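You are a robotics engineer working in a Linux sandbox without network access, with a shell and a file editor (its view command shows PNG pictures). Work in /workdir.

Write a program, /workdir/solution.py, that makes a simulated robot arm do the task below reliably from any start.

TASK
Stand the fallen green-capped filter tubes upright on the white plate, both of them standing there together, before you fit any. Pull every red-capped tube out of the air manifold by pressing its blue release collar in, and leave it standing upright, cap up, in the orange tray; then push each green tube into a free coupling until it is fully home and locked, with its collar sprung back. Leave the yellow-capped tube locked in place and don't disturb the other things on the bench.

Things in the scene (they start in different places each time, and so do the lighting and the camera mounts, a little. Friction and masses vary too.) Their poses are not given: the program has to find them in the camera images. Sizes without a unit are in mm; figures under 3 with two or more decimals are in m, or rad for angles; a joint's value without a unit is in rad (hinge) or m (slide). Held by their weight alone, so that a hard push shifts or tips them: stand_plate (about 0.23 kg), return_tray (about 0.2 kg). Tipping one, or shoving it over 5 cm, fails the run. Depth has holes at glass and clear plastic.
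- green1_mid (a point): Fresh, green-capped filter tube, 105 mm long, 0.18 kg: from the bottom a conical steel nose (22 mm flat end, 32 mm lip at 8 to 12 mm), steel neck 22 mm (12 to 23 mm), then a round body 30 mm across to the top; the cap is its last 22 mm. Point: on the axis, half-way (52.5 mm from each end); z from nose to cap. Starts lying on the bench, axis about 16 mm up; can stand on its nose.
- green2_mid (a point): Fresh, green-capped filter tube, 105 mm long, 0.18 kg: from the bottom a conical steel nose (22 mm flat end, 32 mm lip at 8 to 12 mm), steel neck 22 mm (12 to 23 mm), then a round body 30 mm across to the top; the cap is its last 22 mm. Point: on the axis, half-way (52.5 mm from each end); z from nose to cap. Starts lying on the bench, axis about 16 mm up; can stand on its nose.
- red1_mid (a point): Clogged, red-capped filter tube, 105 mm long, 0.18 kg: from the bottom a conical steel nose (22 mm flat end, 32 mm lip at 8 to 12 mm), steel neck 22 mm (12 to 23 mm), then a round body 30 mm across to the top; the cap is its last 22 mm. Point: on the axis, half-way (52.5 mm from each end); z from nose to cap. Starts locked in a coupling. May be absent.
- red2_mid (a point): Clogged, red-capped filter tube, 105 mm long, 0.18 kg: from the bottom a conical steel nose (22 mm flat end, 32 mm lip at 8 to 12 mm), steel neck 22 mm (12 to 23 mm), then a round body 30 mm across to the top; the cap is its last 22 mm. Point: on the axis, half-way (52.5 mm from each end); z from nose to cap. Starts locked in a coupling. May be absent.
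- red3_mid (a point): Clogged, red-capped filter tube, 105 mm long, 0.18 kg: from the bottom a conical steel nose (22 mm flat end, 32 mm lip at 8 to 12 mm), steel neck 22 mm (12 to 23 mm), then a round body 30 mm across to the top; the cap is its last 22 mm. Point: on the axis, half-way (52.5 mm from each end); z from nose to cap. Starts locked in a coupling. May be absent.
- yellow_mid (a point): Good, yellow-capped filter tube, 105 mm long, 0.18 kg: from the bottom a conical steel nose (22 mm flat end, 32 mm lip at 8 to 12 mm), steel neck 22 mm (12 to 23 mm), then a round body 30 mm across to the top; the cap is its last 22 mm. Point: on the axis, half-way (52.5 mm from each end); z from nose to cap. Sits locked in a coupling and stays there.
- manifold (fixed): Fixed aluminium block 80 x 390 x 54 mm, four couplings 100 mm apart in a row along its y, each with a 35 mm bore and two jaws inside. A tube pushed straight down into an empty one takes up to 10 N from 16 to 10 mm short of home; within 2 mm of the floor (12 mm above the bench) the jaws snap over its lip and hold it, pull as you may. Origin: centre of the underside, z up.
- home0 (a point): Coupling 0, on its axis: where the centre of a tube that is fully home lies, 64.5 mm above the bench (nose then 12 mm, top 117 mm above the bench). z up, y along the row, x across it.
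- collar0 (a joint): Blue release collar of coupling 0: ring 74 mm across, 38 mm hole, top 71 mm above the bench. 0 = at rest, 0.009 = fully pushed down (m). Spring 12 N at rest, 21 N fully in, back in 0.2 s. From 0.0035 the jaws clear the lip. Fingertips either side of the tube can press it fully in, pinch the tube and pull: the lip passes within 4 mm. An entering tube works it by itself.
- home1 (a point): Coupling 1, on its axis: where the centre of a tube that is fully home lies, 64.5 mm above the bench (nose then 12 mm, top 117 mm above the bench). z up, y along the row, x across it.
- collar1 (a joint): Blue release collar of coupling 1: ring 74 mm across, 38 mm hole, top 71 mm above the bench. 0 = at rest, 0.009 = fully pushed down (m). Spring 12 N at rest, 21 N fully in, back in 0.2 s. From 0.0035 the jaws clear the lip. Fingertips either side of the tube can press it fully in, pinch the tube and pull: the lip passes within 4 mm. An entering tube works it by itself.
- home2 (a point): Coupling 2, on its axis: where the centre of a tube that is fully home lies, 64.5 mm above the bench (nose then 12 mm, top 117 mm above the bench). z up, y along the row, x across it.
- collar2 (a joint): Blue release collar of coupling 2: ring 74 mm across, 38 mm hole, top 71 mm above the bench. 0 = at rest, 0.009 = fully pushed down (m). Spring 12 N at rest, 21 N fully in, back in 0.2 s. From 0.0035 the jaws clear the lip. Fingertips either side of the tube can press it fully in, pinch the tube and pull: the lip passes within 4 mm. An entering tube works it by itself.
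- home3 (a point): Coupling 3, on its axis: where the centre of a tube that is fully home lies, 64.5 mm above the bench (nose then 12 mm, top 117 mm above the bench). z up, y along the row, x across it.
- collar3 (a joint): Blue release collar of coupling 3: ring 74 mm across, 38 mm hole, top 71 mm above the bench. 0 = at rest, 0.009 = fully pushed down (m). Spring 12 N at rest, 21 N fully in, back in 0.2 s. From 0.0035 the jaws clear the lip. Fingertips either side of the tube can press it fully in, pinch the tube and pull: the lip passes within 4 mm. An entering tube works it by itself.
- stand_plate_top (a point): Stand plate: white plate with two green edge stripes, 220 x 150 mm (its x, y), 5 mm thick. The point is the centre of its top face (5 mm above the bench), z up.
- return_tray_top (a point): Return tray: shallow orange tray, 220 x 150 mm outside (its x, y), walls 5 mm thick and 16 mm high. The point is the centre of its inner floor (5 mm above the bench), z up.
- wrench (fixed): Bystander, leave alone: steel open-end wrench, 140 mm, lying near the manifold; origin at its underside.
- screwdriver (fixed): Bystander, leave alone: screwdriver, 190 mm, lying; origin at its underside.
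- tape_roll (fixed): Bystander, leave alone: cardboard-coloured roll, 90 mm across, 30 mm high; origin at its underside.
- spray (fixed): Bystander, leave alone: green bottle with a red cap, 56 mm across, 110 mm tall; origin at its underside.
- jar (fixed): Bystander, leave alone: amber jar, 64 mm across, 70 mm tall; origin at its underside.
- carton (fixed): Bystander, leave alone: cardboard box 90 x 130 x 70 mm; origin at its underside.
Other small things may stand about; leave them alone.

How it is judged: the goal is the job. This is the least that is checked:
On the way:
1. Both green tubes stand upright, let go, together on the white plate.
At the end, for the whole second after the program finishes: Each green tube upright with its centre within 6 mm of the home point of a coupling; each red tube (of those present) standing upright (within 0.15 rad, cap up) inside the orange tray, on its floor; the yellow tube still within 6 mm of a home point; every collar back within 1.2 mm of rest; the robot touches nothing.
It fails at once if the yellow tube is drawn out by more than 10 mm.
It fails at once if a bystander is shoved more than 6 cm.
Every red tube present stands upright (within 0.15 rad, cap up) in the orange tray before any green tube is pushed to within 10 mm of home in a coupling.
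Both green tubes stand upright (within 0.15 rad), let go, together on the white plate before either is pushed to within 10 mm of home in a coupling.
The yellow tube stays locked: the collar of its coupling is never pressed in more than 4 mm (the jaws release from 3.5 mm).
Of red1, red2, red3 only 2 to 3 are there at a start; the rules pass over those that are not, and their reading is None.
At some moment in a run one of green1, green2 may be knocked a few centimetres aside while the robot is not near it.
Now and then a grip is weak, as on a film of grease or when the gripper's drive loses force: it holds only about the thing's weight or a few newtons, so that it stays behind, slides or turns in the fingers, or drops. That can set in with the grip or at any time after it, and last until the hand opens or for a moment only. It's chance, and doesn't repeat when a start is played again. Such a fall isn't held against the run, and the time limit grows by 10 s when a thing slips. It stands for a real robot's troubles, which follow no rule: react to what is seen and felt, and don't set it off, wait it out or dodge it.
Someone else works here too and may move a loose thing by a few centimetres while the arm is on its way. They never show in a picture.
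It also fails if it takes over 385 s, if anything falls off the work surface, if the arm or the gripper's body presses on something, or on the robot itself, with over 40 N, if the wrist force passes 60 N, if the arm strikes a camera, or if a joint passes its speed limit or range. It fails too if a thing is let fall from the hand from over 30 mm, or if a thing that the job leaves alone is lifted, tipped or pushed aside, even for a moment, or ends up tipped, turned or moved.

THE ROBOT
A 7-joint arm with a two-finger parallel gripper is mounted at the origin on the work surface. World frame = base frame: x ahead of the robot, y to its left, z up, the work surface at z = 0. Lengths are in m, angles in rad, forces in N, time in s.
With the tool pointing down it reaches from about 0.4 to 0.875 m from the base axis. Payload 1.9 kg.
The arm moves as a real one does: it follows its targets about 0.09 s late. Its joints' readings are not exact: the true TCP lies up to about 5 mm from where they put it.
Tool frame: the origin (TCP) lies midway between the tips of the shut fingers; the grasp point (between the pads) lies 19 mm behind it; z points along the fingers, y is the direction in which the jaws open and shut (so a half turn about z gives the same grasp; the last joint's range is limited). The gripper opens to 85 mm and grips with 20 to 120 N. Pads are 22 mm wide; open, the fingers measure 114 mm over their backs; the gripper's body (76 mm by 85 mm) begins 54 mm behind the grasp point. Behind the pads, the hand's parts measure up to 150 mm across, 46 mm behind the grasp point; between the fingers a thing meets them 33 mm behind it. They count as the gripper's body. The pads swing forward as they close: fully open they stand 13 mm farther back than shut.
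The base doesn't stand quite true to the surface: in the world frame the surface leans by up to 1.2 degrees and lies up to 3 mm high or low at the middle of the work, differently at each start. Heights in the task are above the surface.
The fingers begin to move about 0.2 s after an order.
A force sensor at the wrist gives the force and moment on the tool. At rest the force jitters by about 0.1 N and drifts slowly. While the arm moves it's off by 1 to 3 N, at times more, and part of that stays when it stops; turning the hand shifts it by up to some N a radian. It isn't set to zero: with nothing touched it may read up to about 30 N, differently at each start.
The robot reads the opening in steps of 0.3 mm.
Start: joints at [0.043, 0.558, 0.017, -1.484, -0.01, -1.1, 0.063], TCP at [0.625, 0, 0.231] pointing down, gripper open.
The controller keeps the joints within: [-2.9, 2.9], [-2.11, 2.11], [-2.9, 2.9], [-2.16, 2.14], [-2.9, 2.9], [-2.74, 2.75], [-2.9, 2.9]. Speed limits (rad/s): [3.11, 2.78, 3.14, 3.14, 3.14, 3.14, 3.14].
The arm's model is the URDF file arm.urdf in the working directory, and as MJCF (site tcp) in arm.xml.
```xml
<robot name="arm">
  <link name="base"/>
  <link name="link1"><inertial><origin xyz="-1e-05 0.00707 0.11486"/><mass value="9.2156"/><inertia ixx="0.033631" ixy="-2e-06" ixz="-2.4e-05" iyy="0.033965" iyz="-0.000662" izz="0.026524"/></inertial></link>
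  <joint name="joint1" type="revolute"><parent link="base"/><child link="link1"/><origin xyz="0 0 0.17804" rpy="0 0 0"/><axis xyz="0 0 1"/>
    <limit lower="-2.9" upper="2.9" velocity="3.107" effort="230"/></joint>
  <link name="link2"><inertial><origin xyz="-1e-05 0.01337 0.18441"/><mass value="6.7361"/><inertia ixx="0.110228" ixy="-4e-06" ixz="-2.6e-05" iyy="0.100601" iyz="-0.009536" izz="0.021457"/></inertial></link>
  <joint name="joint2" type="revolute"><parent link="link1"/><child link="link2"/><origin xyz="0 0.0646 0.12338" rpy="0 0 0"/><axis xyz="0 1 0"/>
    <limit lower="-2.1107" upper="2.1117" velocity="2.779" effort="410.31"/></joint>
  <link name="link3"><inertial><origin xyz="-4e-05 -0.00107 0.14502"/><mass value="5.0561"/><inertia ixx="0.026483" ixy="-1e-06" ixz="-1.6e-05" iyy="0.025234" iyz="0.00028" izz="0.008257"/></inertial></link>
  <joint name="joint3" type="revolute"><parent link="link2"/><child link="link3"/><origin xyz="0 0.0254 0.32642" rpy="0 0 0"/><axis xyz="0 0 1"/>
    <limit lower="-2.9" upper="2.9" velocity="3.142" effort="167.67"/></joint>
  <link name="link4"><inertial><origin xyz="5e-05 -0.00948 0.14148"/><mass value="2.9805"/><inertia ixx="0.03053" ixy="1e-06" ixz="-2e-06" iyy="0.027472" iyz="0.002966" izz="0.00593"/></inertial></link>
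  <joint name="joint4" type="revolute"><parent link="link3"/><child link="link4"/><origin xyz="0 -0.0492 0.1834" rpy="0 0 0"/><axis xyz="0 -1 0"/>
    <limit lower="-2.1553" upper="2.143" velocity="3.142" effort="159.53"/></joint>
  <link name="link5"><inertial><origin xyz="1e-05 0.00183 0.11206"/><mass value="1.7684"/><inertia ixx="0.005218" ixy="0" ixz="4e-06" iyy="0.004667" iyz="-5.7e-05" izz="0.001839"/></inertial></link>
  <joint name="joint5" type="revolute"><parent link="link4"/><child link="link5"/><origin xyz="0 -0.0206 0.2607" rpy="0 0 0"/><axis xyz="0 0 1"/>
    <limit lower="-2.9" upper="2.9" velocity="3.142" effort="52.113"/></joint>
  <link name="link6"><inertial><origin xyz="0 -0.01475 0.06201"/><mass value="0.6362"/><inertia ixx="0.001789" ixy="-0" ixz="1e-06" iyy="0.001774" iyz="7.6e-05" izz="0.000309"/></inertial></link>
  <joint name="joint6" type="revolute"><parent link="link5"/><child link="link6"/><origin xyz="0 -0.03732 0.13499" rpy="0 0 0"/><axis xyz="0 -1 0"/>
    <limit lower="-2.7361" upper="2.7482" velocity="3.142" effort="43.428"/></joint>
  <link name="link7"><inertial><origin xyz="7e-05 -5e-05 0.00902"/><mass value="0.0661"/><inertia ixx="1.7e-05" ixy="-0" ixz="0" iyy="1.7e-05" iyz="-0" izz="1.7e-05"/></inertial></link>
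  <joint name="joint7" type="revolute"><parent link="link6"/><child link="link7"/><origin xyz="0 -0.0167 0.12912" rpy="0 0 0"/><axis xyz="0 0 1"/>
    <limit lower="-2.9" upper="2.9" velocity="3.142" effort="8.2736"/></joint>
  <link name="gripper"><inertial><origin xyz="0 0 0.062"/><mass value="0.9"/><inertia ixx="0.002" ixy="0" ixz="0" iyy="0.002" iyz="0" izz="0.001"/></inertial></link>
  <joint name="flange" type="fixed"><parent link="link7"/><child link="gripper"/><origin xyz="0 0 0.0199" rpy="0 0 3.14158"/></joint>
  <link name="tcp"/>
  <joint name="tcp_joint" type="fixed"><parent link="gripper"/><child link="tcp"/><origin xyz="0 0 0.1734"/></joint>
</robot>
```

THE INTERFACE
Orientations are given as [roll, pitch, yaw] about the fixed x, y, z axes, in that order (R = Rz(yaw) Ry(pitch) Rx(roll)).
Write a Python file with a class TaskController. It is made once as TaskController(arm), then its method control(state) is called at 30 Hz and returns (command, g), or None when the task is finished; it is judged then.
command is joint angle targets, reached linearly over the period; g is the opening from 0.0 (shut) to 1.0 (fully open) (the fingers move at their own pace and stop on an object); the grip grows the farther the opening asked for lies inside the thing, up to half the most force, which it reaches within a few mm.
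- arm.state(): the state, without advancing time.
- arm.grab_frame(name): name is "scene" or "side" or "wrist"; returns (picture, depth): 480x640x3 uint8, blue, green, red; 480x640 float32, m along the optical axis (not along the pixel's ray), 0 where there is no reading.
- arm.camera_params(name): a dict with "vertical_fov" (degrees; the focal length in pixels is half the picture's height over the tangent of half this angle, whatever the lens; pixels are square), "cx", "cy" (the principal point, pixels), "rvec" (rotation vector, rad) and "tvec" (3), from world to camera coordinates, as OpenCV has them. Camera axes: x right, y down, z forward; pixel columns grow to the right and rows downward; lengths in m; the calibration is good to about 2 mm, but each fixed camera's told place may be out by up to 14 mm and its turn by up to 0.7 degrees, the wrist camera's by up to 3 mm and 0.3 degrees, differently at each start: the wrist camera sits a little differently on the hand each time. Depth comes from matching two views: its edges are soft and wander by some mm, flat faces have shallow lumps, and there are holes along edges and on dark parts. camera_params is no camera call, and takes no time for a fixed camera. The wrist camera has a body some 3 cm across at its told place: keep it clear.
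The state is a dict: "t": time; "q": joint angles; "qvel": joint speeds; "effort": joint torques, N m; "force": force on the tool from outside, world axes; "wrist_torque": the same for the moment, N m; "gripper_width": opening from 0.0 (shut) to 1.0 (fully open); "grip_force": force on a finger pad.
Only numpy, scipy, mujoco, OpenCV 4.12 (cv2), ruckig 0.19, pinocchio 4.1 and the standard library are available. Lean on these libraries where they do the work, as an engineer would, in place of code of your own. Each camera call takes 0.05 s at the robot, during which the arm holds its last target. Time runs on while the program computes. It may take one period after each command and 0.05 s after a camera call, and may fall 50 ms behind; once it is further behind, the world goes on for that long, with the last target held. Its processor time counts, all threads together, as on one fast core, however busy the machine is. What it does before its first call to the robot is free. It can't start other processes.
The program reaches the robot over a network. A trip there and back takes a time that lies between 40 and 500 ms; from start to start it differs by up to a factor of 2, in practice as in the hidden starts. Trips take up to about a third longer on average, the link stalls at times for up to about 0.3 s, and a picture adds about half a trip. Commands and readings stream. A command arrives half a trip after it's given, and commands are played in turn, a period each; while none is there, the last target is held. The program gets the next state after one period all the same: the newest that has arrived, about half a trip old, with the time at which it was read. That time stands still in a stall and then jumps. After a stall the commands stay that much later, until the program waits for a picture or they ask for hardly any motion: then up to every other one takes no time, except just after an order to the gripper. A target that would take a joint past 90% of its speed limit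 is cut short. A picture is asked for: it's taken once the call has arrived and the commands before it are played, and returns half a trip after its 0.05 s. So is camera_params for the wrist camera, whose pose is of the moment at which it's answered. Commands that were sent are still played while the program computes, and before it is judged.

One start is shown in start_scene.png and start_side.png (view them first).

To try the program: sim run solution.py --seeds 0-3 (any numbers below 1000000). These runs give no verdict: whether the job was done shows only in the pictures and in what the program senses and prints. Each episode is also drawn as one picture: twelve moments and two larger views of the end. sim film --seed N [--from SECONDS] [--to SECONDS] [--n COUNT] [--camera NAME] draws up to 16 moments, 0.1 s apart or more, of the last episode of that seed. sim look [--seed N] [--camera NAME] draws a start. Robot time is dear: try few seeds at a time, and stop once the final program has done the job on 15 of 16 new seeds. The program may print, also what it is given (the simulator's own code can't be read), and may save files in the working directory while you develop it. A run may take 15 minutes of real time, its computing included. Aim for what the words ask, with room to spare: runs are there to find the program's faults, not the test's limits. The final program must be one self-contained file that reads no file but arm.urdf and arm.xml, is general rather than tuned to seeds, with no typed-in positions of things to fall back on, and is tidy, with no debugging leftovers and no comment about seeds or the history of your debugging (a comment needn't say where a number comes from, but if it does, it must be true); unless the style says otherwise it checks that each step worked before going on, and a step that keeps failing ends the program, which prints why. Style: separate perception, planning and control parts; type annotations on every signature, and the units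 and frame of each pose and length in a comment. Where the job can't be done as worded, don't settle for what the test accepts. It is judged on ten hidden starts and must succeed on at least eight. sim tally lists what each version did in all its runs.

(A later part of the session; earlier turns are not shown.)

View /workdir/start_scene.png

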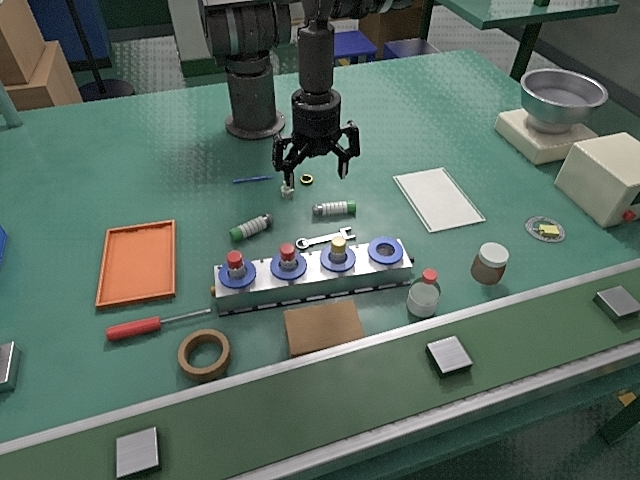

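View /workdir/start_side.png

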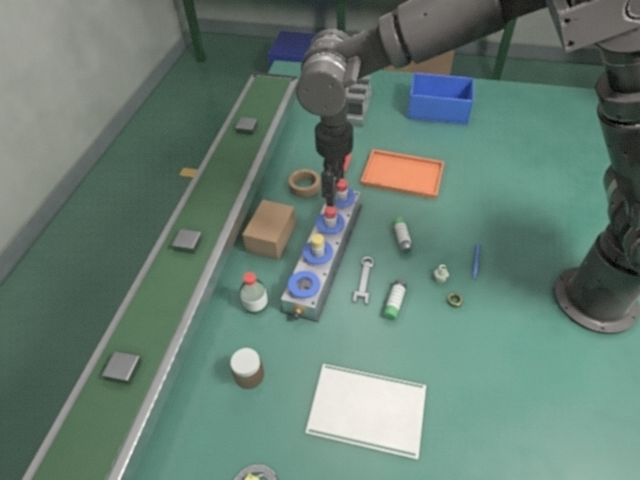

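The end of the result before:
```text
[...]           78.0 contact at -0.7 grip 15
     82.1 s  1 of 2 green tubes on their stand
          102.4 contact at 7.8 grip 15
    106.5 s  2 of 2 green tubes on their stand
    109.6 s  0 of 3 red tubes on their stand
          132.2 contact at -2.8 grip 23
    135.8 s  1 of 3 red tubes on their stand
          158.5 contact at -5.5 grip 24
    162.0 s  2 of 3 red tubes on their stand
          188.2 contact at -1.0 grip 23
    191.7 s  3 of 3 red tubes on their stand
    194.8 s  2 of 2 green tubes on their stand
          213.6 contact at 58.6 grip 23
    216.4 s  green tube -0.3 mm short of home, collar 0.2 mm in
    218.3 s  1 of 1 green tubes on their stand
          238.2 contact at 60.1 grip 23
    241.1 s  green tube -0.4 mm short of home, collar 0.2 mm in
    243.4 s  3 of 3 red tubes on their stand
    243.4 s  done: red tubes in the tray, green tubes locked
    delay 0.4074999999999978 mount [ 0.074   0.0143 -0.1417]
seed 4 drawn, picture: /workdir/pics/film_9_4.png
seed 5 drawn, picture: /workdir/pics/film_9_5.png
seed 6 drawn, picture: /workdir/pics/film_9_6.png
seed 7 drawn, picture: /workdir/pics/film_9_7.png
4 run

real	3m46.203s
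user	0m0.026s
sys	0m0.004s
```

```bash
cd /workdir; sim film --seed 6 --from 35 --to 39.5 --n 16 --camera scene;sim film --seed 7 --from 55 --to 59.5 --n 16 --camera side; sim film --seed 5 --from 53.5 --to 62.5 --n 16 --camera side; python3 -c "
from dev.tools import *
a=glob.glob('data/r225149790*')[0];b=glob.glob('data/r225149797*')[0];c=glob.glob('data/r225150004*')[0]
sheet(a,40,82,'m.png',cols=6,s=.45);sheet(b,18,62,'m2.png',cols=6,s=.45);sheet(c,18,107,'m3.png',cols=6,s=.45)
cv2.imwrite('m.png',np.vstack([cv2.imread(f) for f in('m.png','m2.png','m3.png')]))"
```

View /workdir/m.png

View /workdir/pics/part_3_6.png

View /workdir/pics/part_4_7.png

View /workdir/pics/part_5_5.png

```text
picture: /workdir/pics/part_3_6.png
picture: /workdir/pics/part_4_7.png
picture: /workdir/pics/part_5_5.png
```

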